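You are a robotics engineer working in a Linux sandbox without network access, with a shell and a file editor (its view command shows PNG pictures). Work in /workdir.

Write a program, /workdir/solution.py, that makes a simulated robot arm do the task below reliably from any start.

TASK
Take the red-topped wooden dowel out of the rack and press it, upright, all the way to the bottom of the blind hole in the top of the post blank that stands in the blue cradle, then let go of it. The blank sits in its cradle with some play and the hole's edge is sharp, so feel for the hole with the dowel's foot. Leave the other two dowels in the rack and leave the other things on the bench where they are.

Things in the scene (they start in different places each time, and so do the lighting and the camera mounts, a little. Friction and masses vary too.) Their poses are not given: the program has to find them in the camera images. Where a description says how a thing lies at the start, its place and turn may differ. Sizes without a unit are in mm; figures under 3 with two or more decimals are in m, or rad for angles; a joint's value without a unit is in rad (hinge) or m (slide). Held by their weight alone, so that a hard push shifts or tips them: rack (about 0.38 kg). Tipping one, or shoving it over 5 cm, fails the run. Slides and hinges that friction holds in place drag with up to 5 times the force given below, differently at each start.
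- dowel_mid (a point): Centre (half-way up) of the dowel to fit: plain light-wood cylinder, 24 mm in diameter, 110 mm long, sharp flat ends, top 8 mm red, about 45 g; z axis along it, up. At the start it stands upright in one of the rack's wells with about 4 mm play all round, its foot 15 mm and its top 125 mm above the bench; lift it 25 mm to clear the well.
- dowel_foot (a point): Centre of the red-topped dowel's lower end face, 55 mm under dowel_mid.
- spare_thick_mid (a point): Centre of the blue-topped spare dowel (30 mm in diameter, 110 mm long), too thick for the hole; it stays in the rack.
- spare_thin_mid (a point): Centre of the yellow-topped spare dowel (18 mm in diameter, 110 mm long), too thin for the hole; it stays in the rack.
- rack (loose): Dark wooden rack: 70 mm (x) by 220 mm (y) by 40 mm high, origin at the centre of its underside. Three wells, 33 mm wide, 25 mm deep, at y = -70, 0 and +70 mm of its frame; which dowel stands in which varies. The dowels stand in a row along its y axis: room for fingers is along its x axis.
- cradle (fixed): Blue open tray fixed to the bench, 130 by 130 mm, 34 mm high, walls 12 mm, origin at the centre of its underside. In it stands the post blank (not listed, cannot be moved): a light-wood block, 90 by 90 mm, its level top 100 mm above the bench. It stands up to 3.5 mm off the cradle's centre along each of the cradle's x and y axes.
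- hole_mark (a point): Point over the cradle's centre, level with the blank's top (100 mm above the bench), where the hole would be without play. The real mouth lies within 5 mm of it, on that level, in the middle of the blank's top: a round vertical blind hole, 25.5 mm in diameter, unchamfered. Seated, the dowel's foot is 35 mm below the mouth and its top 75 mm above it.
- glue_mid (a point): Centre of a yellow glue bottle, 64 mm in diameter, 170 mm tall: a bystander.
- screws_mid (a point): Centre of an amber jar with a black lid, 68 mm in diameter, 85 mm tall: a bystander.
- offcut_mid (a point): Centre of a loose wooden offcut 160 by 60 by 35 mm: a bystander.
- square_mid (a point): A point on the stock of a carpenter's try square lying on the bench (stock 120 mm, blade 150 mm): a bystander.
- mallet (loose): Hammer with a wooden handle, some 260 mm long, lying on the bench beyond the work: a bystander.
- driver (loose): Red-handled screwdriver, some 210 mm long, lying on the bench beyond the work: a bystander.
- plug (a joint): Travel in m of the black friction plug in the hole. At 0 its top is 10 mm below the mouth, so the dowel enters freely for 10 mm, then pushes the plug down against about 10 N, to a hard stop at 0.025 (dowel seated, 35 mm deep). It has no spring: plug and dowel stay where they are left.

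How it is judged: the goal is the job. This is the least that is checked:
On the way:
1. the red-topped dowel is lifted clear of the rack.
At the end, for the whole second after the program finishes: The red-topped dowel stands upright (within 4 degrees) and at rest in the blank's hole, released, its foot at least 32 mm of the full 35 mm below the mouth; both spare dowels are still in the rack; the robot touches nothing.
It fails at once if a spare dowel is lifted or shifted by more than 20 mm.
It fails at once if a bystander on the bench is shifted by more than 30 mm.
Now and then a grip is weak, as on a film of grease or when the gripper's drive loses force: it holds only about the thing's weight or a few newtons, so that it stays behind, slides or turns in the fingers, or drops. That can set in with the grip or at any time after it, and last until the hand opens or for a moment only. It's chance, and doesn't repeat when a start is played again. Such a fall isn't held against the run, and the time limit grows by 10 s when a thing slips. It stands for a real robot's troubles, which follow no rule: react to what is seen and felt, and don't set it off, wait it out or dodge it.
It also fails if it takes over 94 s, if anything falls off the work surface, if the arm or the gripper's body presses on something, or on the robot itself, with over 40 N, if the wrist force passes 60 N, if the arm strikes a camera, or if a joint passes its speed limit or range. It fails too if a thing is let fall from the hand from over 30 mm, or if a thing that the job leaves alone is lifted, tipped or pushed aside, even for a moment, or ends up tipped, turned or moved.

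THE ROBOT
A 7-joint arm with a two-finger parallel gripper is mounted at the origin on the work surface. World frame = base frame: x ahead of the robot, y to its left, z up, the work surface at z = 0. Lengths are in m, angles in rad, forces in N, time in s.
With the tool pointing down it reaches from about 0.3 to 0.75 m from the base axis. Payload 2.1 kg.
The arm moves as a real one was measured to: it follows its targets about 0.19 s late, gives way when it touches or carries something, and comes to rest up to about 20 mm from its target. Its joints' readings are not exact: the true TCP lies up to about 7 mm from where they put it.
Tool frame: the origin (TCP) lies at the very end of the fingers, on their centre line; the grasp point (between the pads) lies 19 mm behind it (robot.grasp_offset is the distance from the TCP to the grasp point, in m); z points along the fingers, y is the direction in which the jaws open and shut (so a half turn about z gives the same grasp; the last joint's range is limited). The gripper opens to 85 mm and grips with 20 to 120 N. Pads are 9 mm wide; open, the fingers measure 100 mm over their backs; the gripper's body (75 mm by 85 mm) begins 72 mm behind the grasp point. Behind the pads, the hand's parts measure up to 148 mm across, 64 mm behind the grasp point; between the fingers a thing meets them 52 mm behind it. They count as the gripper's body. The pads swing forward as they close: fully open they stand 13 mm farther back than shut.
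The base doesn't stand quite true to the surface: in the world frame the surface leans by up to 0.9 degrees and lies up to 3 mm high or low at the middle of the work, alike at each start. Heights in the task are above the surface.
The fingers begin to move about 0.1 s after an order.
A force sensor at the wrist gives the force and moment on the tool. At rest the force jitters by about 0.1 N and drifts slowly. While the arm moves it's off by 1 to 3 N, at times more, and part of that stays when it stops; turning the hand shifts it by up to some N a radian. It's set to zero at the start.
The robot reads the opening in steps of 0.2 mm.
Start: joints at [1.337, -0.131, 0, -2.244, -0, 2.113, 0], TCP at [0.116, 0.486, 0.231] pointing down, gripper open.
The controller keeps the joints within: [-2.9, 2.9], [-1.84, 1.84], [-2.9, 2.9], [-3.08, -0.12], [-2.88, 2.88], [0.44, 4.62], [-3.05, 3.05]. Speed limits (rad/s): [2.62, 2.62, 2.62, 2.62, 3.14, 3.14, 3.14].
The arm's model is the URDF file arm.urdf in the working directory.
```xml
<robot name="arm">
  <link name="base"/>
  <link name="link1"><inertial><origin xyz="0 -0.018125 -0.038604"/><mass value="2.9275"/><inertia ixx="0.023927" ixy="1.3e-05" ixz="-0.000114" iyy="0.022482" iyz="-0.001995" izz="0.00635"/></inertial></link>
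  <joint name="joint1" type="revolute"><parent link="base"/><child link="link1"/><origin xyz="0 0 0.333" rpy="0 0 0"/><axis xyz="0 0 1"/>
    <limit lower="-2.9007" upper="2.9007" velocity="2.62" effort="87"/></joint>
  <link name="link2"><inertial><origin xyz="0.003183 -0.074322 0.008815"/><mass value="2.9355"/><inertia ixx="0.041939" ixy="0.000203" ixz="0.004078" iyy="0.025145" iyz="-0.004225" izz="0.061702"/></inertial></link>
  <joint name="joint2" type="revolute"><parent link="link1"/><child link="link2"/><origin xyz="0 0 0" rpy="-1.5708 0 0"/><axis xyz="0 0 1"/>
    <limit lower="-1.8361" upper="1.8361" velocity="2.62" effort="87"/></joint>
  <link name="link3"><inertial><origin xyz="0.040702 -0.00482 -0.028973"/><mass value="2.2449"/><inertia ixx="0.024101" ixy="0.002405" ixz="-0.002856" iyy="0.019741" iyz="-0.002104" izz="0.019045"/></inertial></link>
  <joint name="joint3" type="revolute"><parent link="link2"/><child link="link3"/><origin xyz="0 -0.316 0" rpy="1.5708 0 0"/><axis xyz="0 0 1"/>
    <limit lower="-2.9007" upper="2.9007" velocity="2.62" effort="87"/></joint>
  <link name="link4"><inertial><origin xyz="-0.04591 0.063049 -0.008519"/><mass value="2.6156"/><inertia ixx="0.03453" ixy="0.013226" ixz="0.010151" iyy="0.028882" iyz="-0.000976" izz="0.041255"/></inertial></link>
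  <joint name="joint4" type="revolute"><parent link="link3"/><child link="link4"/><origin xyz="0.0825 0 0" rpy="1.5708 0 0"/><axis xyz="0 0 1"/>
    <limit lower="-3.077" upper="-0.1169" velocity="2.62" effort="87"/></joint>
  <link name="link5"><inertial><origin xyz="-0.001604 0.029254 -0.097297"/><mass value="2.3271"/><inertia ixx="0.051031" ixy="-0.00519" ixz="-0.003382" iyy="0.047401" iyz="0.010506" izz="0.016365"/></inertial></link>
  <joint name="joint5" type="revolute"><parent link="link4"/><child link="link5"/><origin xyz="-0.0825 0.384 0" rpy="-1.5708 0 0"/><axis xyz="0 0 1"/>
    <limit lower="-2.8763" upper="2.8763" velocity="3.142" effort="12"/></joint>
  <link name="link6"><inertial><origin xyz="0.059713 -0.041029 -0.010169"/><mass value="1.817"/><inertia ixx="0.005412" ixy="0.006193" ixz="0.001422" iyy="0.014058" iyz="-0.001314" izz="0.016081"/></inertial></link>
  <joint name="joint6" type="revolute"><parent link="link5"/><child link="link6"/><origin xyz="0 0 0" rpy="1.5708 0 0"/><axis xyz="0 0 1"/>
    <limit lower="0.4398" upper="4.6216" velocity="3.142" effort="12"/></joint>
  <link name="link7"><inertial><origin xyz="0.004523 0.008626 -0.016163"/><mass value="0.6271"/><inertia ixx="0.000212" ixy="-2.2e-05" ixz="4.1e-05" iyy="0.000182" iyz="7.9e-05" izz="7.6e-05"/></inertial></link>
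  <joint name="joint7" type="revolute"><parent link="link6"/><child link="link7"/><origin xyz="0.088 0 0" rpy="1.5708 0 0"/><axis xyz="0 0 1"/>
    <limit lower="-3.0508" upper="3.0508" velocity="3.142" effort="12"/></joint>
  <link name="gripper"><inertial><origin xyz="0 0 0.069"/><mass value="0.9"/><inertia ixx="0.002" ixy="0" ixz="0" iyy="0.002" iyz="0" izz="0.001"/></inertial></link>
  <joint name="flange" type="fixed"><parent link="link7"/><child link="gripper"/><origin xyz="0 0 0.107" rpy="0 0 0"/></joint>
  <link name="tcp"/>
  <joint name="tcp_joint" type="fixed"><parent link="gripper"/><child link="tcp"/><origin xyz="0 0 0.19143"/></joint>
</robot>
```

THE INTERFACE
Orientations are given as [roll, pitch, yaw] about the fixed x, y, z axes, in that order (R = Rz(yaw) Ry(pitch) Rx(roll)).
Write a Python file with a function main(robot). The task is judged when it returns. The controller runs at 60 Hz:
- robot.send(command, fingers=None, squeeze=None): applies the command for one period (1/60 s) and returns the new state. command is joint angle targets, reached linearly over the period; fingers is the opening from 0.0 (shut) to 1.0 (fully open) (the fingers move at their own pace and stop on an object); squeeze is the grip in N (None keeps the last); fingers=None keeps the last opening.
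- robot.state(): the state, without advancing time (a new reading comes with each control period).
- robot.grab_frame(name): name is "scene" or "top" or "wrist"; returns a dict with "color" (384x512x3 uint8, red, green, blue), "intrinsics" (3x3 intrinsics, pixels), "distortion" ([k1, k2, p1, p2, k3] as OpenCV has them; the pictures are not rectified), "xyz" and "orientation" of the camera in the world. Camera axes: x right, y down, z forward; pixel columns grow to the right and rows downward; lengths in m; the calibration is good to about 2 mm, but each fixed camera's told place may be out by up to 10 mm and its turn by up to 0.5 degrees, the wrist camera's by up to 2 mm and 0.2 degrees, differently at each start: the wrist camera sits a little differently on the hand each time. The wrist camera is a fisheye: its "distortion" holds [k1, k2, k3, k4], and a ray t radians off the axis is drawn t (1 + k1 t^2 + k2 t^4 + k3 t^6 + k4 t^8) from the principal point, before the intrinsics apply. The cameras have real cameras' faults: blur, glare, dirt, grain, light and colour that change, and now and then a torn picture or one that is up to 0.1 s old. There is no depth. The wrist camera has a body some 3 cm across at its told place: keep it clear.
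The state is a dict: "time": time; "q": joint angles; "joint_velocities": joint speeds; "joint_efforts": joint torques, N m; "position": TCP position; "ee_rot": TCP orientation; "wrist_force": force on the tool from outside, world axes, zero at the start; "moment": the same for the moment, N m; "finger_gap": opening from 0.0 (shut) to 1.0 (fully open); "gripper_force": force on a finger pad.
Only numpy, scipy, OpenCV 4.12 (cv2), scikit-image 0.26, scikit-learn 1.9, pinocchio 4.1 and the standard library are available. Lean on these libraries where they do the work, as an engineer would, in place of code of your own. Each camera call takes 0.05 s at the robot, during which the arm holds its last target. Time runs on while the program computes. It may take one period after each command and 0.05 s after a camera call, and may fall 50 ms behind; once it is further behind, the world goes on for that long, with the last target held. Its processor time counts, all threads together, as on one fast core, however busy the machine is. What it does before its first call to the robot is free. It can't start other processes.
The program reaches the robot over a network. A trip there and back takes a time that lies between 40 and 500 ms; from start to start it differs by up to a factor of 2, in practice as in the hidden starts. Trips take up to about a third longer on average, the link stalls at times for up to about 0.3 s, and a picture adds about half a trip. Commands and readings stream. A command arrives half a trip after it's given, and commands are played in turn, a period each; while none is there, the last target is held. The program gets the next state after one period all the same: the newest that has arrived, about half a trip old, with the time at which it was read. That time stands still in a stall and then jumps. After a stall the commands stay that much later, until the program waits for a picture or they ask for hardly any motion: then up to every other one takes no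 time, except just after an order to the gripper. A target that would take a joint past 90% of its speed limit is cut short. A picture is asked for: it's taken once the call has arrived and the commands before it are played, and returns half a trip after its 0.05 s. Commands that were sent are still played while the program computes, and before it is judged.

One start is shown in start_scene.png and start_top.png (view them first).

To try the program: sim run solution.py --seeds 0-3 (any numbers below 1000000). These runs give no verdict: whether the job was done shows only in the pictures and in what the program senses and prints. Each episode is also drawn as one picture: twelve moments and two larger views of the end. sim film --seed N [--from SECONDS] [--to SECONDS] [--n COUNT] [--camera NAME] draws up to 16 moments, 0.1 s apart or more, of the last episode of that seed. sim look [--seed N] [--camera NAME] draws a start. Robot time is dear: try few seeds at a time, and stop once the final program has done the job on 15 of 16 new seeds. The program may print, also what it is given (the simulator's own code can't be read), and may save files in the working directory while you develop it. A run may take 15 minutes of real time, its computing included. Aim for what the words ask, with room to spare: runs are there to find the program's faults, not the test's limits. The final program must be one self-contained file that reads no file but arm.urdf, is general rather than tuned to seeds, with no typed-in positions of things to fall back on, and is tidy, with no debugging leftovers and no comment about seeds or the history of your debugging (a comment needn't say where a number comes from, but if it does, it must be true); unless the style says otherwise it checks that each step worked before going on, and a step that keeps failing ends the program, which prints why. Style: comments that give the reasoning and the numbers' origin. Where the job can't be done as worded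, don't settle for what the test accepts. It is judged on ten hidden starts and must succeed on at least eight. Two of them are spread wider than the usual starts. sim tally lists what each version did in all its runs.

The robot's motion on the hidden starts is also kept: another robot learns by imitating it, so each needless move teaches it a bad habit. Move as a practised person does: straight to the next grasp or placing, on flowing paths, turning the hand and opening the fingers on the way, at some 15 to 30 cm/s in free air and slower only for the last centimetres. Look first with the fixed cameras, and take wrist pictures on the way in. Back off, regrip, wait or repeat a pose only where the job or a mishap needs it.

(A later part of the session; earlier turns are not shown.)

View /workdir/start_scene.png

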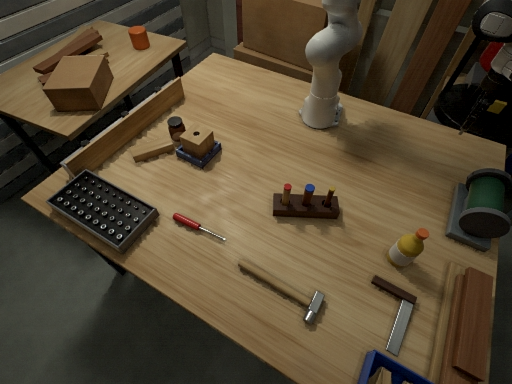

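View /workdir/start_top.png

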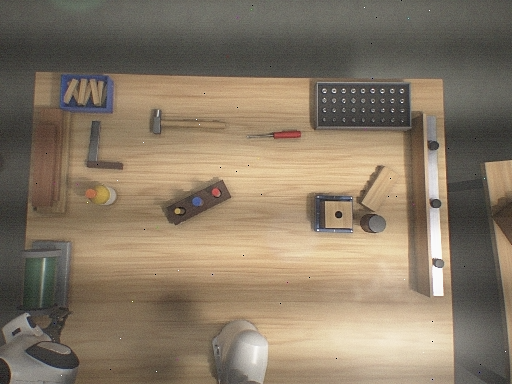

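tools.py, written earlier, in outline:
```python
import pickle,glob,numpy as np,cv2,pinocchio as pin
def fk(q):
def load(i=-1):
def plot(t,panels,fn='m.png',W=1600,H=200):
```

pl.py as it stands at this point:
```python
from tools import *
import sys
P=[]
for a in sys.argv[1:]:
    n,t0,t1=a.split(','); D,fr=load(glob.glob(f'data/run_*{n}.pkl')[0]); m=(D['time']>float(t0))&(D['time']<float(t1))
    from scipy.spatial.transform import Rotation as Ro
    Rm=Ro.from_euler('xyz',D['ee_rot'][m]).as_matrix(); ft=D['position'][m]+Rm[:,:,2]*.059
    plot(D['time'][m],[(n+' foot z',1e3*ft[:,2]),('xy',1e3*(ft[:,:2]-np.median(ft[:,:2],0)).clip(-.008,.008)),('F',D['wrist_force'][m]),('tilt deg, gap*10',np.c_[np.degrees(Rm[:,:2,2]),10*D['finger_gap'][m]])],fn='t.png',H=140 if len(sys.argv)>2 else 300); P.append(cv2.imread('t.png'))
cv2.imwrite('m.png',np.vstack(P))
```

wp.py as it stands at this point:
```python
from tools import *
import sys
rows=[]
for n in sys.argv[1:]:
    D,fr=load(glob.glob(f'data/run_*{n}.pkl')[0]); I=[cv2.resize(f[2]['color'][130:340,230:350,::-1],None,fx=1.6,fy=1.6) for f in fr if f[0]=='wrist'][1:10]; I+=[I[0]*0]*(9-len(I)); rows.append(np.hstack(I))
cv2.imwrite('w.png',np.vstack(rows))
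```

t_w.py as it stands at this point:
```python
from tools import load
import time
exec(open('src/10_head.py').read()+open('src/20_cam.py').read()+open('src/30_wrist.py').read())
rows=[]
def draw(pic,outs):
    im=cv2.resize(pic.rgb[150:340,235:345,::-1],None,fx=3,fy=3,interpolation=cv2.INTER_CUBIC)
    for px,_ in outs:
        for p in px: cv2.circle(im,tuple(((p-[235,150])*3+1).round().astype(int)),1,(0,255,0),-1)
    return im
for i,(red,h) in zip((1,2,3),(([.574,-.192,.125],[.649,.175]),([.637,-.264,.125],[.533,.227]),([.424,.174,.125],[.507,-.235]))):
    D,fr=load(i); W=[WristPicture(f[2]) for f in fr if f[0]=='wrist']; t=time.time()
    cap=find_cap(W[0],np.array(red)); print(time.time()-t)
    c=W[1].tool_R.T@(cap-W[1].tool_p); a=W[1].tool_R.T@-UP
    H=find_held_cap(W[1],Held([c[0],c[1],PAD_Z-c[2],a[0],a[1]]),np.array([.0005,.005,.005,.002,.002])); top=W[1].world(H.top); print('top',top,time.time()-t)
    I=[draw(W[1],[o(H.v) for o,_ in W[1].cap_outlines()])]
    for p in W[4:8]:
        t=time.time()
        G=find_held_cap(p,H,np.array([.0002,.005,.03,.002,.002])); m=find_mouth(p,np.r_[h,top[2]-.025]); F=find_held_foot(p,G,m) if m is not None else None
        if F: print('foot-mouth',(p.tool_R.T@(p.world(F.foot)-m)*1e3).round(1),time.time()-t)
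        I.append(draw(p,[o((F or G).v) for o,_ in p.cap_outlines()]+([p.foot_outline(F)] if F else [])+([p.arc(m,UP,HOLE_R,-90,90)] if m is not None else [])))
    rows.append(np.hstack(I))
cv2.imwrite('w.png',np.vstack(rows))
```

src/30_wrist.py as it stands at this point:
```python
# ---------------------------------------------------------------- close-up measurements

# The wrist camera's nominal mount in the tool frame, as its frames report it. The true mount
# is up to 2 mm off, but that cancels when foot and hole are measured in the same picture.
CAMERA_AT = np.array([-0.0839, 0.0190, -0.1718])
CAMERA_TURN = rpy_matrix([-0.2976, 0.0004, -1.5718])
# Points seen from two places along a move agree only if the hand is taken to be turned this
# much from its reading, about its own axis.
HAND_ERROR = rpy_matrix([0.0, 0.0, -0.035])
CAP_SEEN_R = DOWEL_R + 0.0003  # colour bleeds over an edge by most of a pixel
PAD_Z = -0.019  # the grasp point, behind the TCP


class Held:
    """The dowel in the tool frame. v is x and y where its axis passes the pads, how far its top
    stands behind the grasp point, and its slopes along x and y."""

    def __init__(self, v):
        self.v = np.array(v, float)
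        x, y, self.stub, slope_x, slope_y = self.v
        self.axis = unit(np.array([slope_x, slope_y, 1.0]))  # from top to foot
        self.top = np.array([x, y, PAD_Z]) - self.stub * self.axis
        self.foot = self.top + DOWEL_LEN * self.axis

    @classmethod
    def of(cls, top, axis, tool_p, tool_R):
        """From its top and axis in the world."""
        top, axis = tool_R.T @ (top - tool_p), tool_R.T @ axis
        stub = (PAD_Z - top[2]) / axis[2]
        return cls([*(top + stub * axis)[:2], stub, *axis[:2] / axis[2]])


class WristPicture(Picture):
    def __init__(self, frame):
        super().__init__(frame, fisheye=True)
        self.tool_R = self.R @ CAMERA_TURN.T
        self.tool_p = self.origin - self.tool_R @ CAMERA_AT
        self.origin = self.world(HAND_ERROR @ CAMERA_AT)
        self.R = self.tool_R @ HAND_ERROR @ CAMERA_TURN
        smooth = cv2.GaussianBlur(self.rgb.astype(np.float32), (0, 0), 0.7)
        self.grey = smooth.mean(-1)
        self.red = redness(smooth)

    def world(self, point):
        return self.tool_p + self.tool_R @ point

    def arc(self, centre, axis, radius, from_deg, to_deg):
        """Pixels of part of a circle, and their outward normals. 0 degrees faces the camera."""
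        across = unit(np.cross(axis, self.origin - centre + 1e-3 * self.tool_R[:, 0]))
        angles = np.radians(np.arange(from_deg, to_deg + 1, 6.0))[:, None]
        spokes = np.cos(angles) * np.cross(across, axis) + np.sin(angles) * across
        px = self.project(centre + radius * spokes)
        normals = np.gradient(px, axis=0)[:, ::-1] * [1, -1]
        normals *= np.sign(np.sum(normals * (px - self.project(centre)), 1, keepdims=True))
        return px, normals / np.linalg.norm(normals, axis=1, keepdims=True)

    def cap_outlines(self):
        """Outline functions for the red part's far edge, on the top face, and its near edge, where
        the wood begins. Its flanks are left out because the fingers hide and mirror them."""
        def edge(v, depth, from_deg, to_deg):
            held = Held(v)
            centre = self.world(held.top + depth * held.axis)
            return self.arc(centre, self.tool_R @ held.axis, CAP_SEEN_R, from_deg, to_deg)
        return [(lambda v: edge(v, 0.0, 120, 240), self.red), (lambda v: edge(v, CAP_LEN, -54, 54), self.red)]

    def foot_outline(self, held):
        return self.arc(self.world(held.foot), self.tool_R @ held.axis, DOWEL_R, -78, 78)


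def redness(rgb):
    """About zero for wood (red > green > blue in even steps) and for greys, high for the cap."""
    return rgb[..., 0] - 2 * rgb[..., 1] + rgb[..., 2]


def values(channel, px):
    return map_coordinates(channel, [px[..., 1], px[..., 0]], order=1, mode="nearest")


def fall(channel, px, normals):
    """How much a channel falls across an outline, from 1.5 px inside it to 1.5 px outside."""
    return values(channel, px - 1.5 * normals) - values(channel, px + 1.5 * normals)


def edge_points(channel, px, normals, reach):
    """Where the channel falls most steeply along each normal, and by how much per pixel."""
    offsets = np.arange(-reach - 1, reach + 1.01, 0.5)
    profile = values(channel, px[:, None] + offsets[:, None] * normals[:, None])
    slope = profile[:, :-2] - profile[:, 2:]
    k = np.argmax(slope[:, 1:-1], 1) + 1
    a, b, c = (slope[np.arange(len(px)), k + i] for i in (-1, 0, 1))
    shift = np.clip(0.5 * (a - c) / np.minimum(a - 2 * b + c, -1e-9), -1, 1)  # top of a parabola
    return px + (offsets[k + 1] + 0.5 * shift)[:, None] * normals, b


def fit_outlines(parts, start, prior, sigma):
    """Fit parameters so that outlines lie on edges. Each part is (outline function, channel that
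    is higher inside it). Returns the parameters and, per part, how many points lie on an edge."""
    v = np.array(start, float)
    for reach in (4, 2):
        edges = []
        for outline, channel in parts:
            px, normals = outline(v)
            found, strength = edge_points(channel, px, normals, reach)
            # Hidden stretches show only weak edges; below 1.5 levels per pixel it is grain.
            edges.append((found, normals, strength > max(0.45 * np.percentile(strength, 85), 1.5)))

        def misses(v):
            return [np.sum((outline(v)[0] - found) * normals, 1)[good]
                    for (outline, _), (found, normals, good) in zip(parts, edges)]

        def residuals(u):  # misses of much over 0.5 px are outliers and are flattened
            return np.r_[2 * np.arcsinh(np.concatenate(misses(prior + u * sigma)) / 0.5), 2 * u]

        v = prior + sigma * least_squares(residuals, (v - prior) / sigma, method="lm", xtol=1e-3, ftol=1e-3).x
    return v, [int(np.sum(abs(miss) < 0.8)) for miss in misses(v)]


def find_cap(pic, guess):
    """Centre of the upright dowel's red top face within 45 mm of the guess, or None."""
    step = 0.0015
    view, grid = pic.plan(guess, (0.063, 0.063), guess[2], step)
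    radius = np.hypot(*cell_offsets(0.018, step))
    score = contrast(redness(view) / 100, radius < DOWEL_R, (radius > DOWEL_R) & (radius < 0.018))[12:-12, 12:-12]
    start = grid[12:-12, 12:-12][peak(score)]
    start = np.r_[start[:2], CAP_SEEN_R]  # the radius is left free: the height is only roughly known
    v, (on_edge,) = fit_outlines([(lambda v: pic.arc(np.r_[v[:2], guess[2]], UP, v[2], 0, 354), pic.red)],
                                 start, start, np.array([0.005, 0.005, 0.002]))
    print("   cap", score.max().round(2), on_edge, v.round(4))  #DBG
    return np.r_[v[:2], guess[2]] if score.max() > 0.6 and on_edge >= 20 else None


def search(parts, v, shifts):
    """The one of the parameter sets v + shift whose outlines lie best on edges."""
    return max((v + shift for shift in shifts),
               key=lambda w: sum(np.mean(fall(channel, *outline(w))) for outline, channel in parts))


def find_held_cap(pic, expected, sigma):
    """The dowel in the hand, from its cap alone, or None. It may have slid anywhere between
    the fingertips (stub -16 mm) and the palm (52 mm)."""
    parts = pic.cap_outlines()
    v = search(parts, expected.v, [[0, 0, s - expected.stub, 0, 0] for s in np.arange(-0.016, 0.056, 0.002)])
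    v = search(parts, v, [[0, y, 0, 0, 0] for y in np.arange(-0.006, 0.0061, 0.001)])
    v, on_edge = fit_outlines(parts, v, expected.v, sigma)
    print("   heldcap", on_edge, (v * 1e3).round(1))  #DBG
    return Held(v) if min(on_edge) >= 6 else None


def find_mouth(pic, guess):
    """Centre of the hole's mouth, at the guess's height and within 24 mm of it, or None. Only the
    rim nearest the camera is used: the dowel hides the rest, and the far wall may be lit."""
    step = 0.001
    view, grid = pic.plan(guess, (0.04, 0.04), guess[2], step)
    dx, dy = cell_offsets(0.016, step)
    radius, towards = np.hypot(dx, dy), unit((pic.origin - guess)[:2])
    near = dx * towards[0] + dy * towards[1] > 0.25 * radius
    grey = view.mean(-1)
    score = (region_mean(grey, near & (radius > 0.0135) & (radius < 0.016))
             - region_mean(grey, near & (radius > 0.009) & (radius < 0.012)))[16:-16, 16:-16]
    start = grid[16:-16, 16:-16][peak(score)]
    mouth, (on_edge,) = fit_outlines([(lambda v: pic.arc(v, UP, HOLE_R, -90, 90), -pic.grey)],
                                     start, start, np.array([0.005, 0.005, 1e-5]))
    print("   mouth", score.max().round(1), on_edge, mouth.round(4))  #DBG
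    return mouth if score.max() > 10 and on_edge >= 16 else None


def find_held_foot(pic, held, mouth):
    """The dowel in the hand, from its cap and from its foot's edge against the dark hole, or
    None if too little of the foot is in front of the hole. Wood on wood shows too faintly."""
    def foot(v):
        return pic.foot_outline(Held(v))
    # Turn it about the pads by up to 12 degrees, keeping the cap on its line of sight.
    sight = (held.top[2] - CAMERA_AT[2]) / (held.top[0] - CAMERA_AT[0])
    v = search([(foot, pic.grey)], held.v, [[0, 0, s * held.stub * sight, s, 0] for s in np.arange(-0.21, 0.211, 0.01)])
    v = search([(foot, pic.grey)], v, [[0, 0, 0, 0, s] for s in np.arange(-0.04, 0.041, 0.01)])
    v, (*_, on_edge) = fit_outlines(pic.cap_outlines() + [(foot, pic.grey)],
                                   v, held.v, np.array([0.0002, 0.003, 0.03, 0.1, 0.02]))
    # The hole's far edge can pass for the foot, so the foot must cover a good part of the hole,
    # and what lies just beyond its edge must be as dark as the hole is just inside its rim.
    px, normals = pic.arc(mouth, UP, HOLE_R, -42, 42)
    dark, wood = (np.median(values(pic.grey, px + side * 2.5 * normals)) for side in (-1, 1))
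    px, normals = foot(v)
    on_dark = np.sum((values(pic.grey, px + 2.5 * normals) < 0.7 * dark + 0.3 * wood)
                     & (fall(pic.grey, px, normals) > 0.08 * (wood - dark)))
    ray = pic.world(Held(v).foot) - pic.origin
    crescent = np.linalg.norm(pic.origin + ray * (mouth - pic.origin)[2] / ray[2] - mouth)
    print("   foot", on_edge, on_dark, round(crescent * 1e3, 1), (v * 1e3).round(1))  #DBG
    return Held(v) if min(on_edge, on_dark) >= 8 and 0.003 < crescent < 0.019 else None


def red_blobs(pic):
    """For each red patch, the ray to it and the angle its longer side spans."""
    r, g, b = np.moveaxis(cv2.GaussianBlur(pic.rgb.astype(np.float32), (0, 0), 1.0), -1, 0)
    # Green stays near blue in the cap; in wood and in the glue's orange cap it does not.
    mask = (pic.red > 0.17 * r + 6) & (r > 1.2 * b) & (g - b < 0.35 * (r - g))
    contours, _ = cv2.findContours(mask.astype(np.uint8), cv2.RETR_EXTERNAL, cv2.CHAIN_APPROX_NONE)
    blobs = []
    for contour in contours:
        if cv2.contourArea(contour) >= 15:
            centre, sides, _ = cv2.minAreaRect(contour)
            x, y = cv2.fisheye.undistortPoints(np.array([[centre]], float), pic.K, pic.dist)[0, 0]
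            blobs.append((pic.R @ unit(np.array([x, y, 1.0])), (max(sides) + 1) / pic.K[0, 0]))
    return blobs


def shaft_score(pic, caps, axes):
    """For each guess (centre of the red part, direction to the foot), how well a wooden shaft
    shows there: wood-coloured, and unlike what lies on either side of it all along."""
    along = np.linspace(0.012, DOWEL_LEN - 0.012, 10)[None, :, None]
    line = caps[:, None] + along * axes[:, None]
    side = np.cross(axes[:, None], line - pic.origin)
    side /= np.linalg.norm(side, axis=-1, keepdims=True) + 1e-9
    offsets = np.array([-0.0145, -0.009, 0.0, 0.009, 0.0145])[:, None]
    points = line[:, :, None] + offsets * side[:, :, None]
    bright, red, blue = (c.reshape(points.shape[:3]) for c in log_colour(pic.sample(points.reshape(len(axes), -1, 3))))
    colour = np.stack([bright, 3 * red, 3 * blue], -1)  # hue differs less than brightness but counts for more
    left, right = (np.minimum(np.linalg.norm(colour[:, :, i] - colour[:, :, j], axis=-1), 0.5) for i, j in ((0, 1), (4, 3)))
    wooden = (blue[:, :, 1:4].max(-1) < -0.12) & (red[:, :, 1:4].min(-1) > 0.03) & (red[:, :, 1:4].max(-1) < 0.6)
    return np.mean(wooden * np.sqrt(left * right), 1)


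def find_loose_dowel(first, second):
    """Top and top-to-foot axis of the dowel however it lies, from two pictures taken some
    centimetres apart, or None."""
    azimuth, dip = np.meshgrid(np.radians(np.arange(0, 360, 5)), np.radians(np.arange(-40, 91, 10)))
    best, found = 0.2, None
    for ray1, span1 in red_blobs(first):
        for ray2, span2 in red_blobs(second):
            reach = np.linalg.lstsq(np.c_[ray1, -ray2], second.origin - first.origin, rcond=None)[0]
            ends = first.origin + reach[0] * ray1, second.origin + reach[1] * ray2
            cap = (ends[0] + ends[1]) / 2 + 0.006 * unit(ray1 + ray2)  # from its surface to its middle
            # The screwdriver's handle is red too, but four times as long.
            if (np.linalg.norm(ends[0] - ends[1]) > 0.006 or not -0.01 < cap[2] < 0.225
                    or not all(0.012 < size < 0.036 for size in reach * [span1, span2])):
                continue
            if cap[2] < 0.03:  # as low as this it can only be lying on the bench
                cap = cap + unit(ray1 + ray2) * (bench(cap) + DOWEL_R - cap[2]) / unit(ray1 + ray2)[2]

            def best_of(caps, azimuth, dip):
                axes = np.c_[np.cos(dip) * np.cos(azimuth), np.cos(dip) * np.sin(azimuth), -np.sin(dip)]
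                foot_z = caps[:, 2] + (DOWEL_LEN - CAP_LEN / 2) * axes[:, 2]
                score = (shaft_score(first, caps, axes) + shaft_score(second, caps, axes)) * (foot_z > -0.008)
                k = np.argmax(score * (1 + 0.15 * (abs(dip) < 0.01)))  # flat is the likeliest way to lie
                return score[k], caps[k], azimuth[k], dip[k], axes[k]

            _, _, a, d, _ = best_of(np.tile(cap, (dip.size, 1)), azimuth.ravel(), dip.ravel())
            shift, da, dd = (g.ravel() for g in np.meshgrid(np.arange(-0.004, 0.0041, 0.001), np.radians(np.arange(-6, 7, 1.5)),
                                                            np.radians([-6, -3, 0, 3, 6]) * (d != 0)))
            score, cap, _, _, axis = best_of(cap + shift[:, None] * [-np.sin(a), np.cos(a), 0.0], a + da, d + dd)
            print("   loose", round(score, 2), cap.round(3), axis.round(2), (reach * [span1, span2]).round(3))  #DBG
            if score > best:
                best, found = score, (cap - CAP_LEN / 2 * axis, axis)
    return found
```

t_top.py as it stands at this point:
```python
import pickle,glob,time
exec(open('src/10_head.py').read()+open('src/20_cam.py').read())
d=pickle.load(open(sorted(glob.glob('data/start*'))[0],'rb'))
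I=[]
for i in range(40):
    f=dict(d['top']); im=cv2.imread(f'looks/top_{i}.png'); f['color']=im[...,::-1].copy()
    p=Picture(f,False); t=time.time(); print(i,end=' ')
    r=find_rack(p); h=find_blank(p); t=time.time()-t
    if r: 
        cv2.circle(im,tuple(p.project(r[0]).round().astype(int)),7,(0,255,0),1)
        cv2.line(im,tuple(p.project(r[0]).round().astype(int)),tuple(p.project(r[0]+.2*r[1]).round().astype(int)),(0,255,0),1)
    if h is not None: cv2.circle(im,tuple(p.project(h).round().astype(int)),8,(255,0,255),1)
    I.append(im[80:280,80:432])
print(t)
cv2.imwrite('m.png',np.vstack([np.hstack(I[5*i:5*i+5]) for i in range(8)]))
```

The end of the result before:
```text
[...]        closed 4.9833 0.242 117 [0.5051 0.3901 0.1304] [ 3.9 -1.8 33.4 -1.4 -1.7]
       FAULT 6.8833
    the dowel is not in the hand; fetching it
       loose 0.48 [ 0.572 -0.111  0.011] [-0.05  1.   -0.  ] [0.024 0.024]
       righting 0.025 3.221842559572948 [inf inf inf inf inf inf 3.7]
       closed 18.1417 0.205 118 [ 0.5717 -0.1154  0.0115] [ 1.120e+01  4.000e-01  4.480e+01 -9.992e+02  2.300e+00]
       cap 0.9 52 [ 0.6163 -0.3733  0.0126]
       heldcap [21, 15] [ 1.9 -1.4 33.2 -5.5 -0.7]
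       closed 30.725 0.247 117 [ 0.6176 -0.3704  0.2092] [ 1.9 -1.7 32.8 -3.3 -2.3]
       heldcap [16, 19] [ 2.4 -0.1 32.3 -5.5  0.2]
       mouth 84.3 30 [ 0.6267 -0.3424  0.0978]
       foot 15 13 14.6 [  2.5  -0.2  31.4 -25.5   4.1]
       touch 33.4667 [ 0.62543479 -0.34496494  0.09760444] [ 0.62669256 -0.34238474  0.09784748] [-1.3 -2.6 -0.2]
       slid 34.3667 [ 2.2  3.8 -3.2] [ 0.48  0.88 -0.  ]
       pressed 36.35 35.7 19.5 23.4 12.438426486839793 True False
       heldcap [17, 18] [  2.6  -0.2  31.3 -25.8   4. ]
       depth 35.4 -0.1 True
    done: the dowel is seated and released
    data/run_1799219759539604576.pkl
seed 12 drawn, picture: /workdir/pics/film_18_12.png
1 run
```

```bash
cd /workdir; cat > wf.py <<'E'
from tools import *
import sys
I=[]
for n in sys.argv[1:]:
    D,fr=load(glob.glob(f'data/run_*{n}.pkl')[0])
    for f in fr:
        if f[0]=='wrist':
            im=cv2.resize(f[2]['color'][...,::-1],(384,288)); cv2.putText(im,f"{f[3]['time']:.1f}",(3,14),0,.5,(0,255,0)); I.append(im)
I+=[I[0]*0]*(-len(I)%5); cv2.imwrite('w.png',np.vstack([np.hstack(I[i:i+5]) for i in range(0,len(I),5)]))
E
python3 wf.py 694930 604576; sim film --seed 11 --from 14 --to 25 --n 16
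```

View /workdir/w.png

```text
picture: /workdir/pics/part_0_11.png
```

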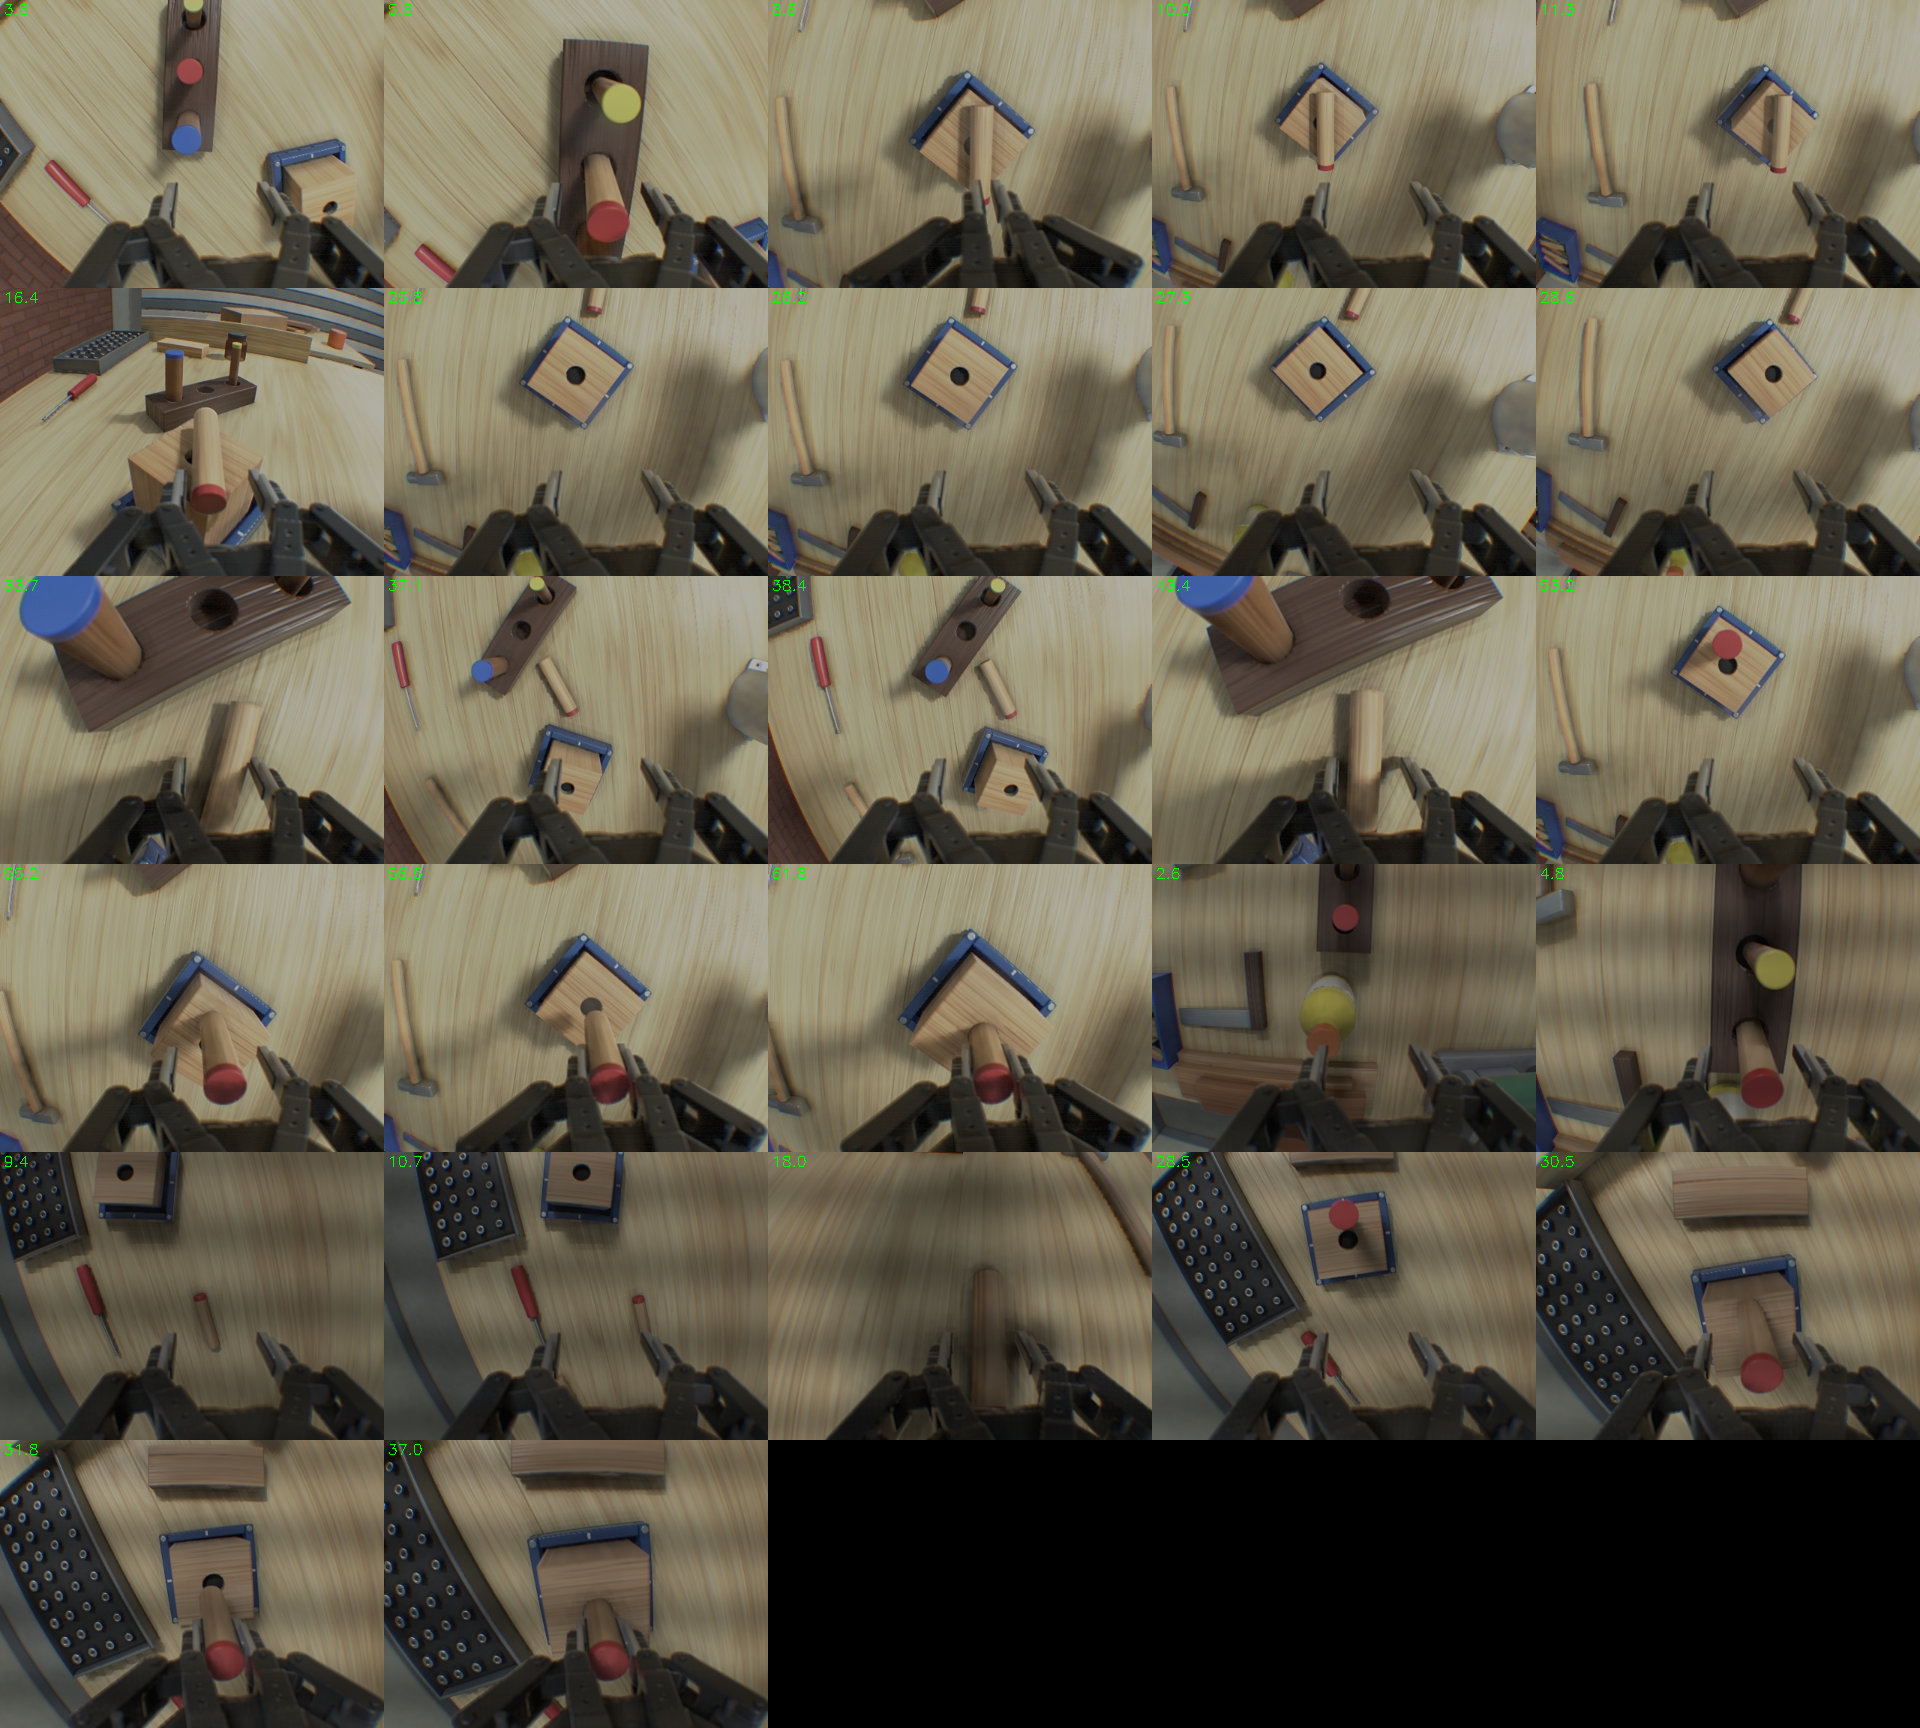

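```bash
cd /workdir; python3 - <<'E'
def rep(s,a,b):
    assert a in s,a
    return s.replace(a,b)
s=open('src/30_wrist.py').read()
s=rep(s,'''turned this
# much from its reading, about its own axis.
HAND_ERROR = rpy_matrix([0.0, 0.0, -0.035])''','''turned this
# much from its reading (mean over wrist pictures of the cap from above and from close by).
HAND_ERROR = rpy_matrix([0.0, 0.012, -0.035])''')
a=s.index('def find_loose_dowel')
s=s[:a]+'''def fit_shaft(pics, cap, dips):
    """The best (score, centre of the red part, axis) for a shaft that leaves the cap at one of the dips."""
    def best_of(caps, azimuth, dip):
        axes = np.c_[np.cos(dip) * np.cos(azimuth), np.cos(dip) * np.sin(azimuth), -np.sin(dip)]
        above_bench = caps[:, 2] + DOWEL_LEN * axes[:, 2] > -0.012
        score = sum(shaft_score(pic, caps, axes) for pic in pics) * above_bench
        k = np.argmax(score)
        return score[k], caps[k], axes[k], azimuth[k], dip[k]

    azimuth, dip = (g.ravel() for g in np.meshgrid(np.radians(np.arange(0, 360, 4)), dips))
    *_, azimuth, dip = best_of(np.tile(cap, (len(dip), 1)), azimuth, dip)
    shift, swing, nod = (g.ravel() for g in np.meshgrid(np.arange(-0.004, 0.0041, 0.001), np.radians(np.arange(-6, 7, 1.5)),
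                                                        np.radians([-6, -3, 0, 3, 6] if len(dips) > 1 else [0])))
    sideways = np.array([-np.sin(azimuth), np.cos(azimuth), 0.0])
    return best_of(cap + shift[:, None] * sideways, azimuth + swing, dip + nod)[:3]


def find_loose_dowel(first, second):
    """Top and top-to-foot axis of the dowel however it lies, from two pictures taken some
    centimetres apart, or None."""
    best, found = 0.2, None
    for ray1, span1 in red_blobs(first):
        for ray2, span2 in red_blobs(second):
            reach = np.linalg.lstsq(np.c_[ray1, -ray2], second.origin - first.origin, rcond=None)[0]
            ends = first.origin + reach[0] * ray1, second.origin + reach[1] * ray2
            sight = unit(ray1 + ray2)
            cap = (ends[0] + ends[1]) / 2 + 0.006 * sight  # from its surface to its middle
            # The screwdriver's handle is red too, but four times as long.
            if (np.linalg.norm(ends[0] - ends[1]) > 0.006 or not -0.01 < cap[2] < 0.225
                    or not all(0.012 < size < 0.036 for size in reach * [span1, span2])):
                continue
            # Only lying flat or standing is likely, and a slope shows weakly, so those are favoured.
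            fits = [(1.0, fit_shaft((first, second), cap, np.radians(np.arange(-50, 91, 10))))]
            for support in (0.0, RACK_TOP, BLANK_TOP):
                height = bench(cap) + support + DOWEL_R
                if abs(cap[2] - height) < 0.014:
                    fits.append((1.35, fit_shaft((first, second), cap + sight * (height - cap[2]) / sight[2], [0.0])))
            if cap[2] > DOWEL_LEN - 0.015:
                fits.append((1.2, fit_shaft((first, second), cap, [np.pi / 2])))
            for weight, (score, centre, axis) in fits:
                print("   loose", weight, round(score, 2), centre.round(3), axis.round(2), (reach * [span1, span2]).round(3))  #DBG
                if weight * score > best:
                    best, found = weight * score, (centre - CAP_LEN / 2 * axis, axis)
    return found


'''
open('src/30_wrist.py','w').write(s)
E
cat > t_l.py <<'E'
from tools import load,glob
import time
exec(open('src/10_head.py').read()+open('src/20_cam.py').read()+open('src/30_wrist.py').read())
I=[]
for n,ks in (('694930',((3,4),(8,9),(11,12),(14,15),(0,1))),('604576',((2,3),(5,6),(0,1)))):
    D,fr=load(glob.glob(f'data/run_*{n}.pkl')[0]); W=[WristPicture(f[2]) for f in fr if f[0]=='wrist']
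    for a,b in ks:
        t=time.time(); r=find_loose_dowel(W[a],W[b]); print(n,a,r,time.time()-t)
        for p in (W[a],W[b]):
            im=p.rgb[...,::-1].copy()
            if r: cv2.line(im,*[tuple(p.project(x).round().astype(int)) for x in (r[0],r[0]+.11*r[1])],(0,255,0))
            I.append(im[:300,106:456])
cv2.imwrite('w.png',np.vstack([np.hstack(I[i:i+4]) for i in range(0,16,4)]))
E
python3 t_l.py; python3 pl.py 694930,32,37
```

View /workdir/w.png

View /workdir/m.png

```text
   loose 1.0 0.77 [0.393 0.138 0.109] [ 0.22 -0.97 -0.05] [0.024 0.024]
   loose 1.35 0.74 [0.394 0.137 0.113] [ 0.22 -0.98 -0.  ] [0.024 0.024]
   loose 1.2 0.43 [0.394 0.136 0.109] [ 0. -0. -1.] [0.024 0.024]
694930 3 (array([0.3934, 0.1408, 0.1133]), array([ 0.2164, -0.9763, -0.    ])) 0.08052635192871094
   loose 1.0 0.56 [ 0.397 -0.032  0.005] [ 0.09 -0.64  0.77] [0.025 0.026]
   loose 1.35 0.59 [ 0.396 -0.032  0.012] [ 0.32 -0.95 -0.  ] [0.025 0.026]
694930 8 (array([ 0.3946, -0.0278,  0.0121]), array([ 0.3173, -0.9483, -0.    ])) 0.06345129013061523
   loose 1.0 0.75 [ 0.389 -0.026  0.013] [ 0.33 -0.93  0.17] [0.024 0.023]
   loose 1.35 0.72 [ 0.39  -0.025  0.012] [ 0.33 -0.94 -0.  ] [0.024 0.023]
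694930 11 (array([ 0.3887, -0.0217,  0.0121]), array([ 0.3338, -0.9426, -0.    ])) 0.07588481903076172
   loose 1.0 0.48 [0.42  0.048 0.201] [ 0.32  0.22 -0.92] [0.025 0.025]
   loose 1.2 0.21 [0.418 0.046 0.201] [ 0. -0. -1.] [0.025 0.025]
694930 14 (array([0.4187, 0.0471, 0.2046]), array([ 0.322 ,  0.2213, -0.9205])) 0.0600893497467041
   loose 1.0 0.52 [ 0.456 -0.185  0.116] [-0.3  -0.75 -0.59] [0.028 0.026]
   loose 1.35 0.45 [ 0.454 -0.182  0.111] [-0.34 -0.94 -0.  ] [0.028 0.026]
   loose 1.2 0.45 [ 0.457 -0.185  0.116] [ 0. -0. -1.] [0.028 0.026]
694930 0 (array([ 0.4553, -0.1785,  0.1109]), array([-0.342 , -0.9397, -0.    ])) 0.0854349136352539
   loose 1.0 0.54 [ 0.572 -0.107  0.009] [-0.03  0.98 -0.17] [0.024 0.024]
   loose 1.35 0.48 [ 0.571 -0.108  0.011] [-0.03  1.   -0.  ] [0.024 0.024]
604576 2 (array([ 0.5714, -0.1121,  0.0115]), array([-0.0349,  0.9994, -0.    ])) 0.04945516586303711
   loose 1.0 0.39 [ 0.616 -0.374  0.201] [-0.36  0.15 -0.92] [0.026 0.026]
   loose 1.2 0.22 [ 0.617 -0.366  0.201] [ 0. -0. -1.] [0.026 0.026]
604576 5 (array([ 0.6178, -0.3749,  0.2043]), array([-0.3623,  0.1464, -0.9205])) 0.05041694641113281
   loose 1.0 0.66 [0.506 0.39  0.123] [ 0.03 -0.97  0.22] [0.028 0.025]
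   loose 1.35 0.59 [0.501 0.392 0.115] [ 0.06 -1.   -0.  ] [0.028 0.025]
   loose 1.2 0.45 [0.506 0.39  0.123] [ 0. -0. -1.] [0.028 0.025]
604576 0 (array([0.5011, 0.3958, 0.1152]), array([ 0.061 , -0.9981, -0.    ])) 0.05652427673339844
```

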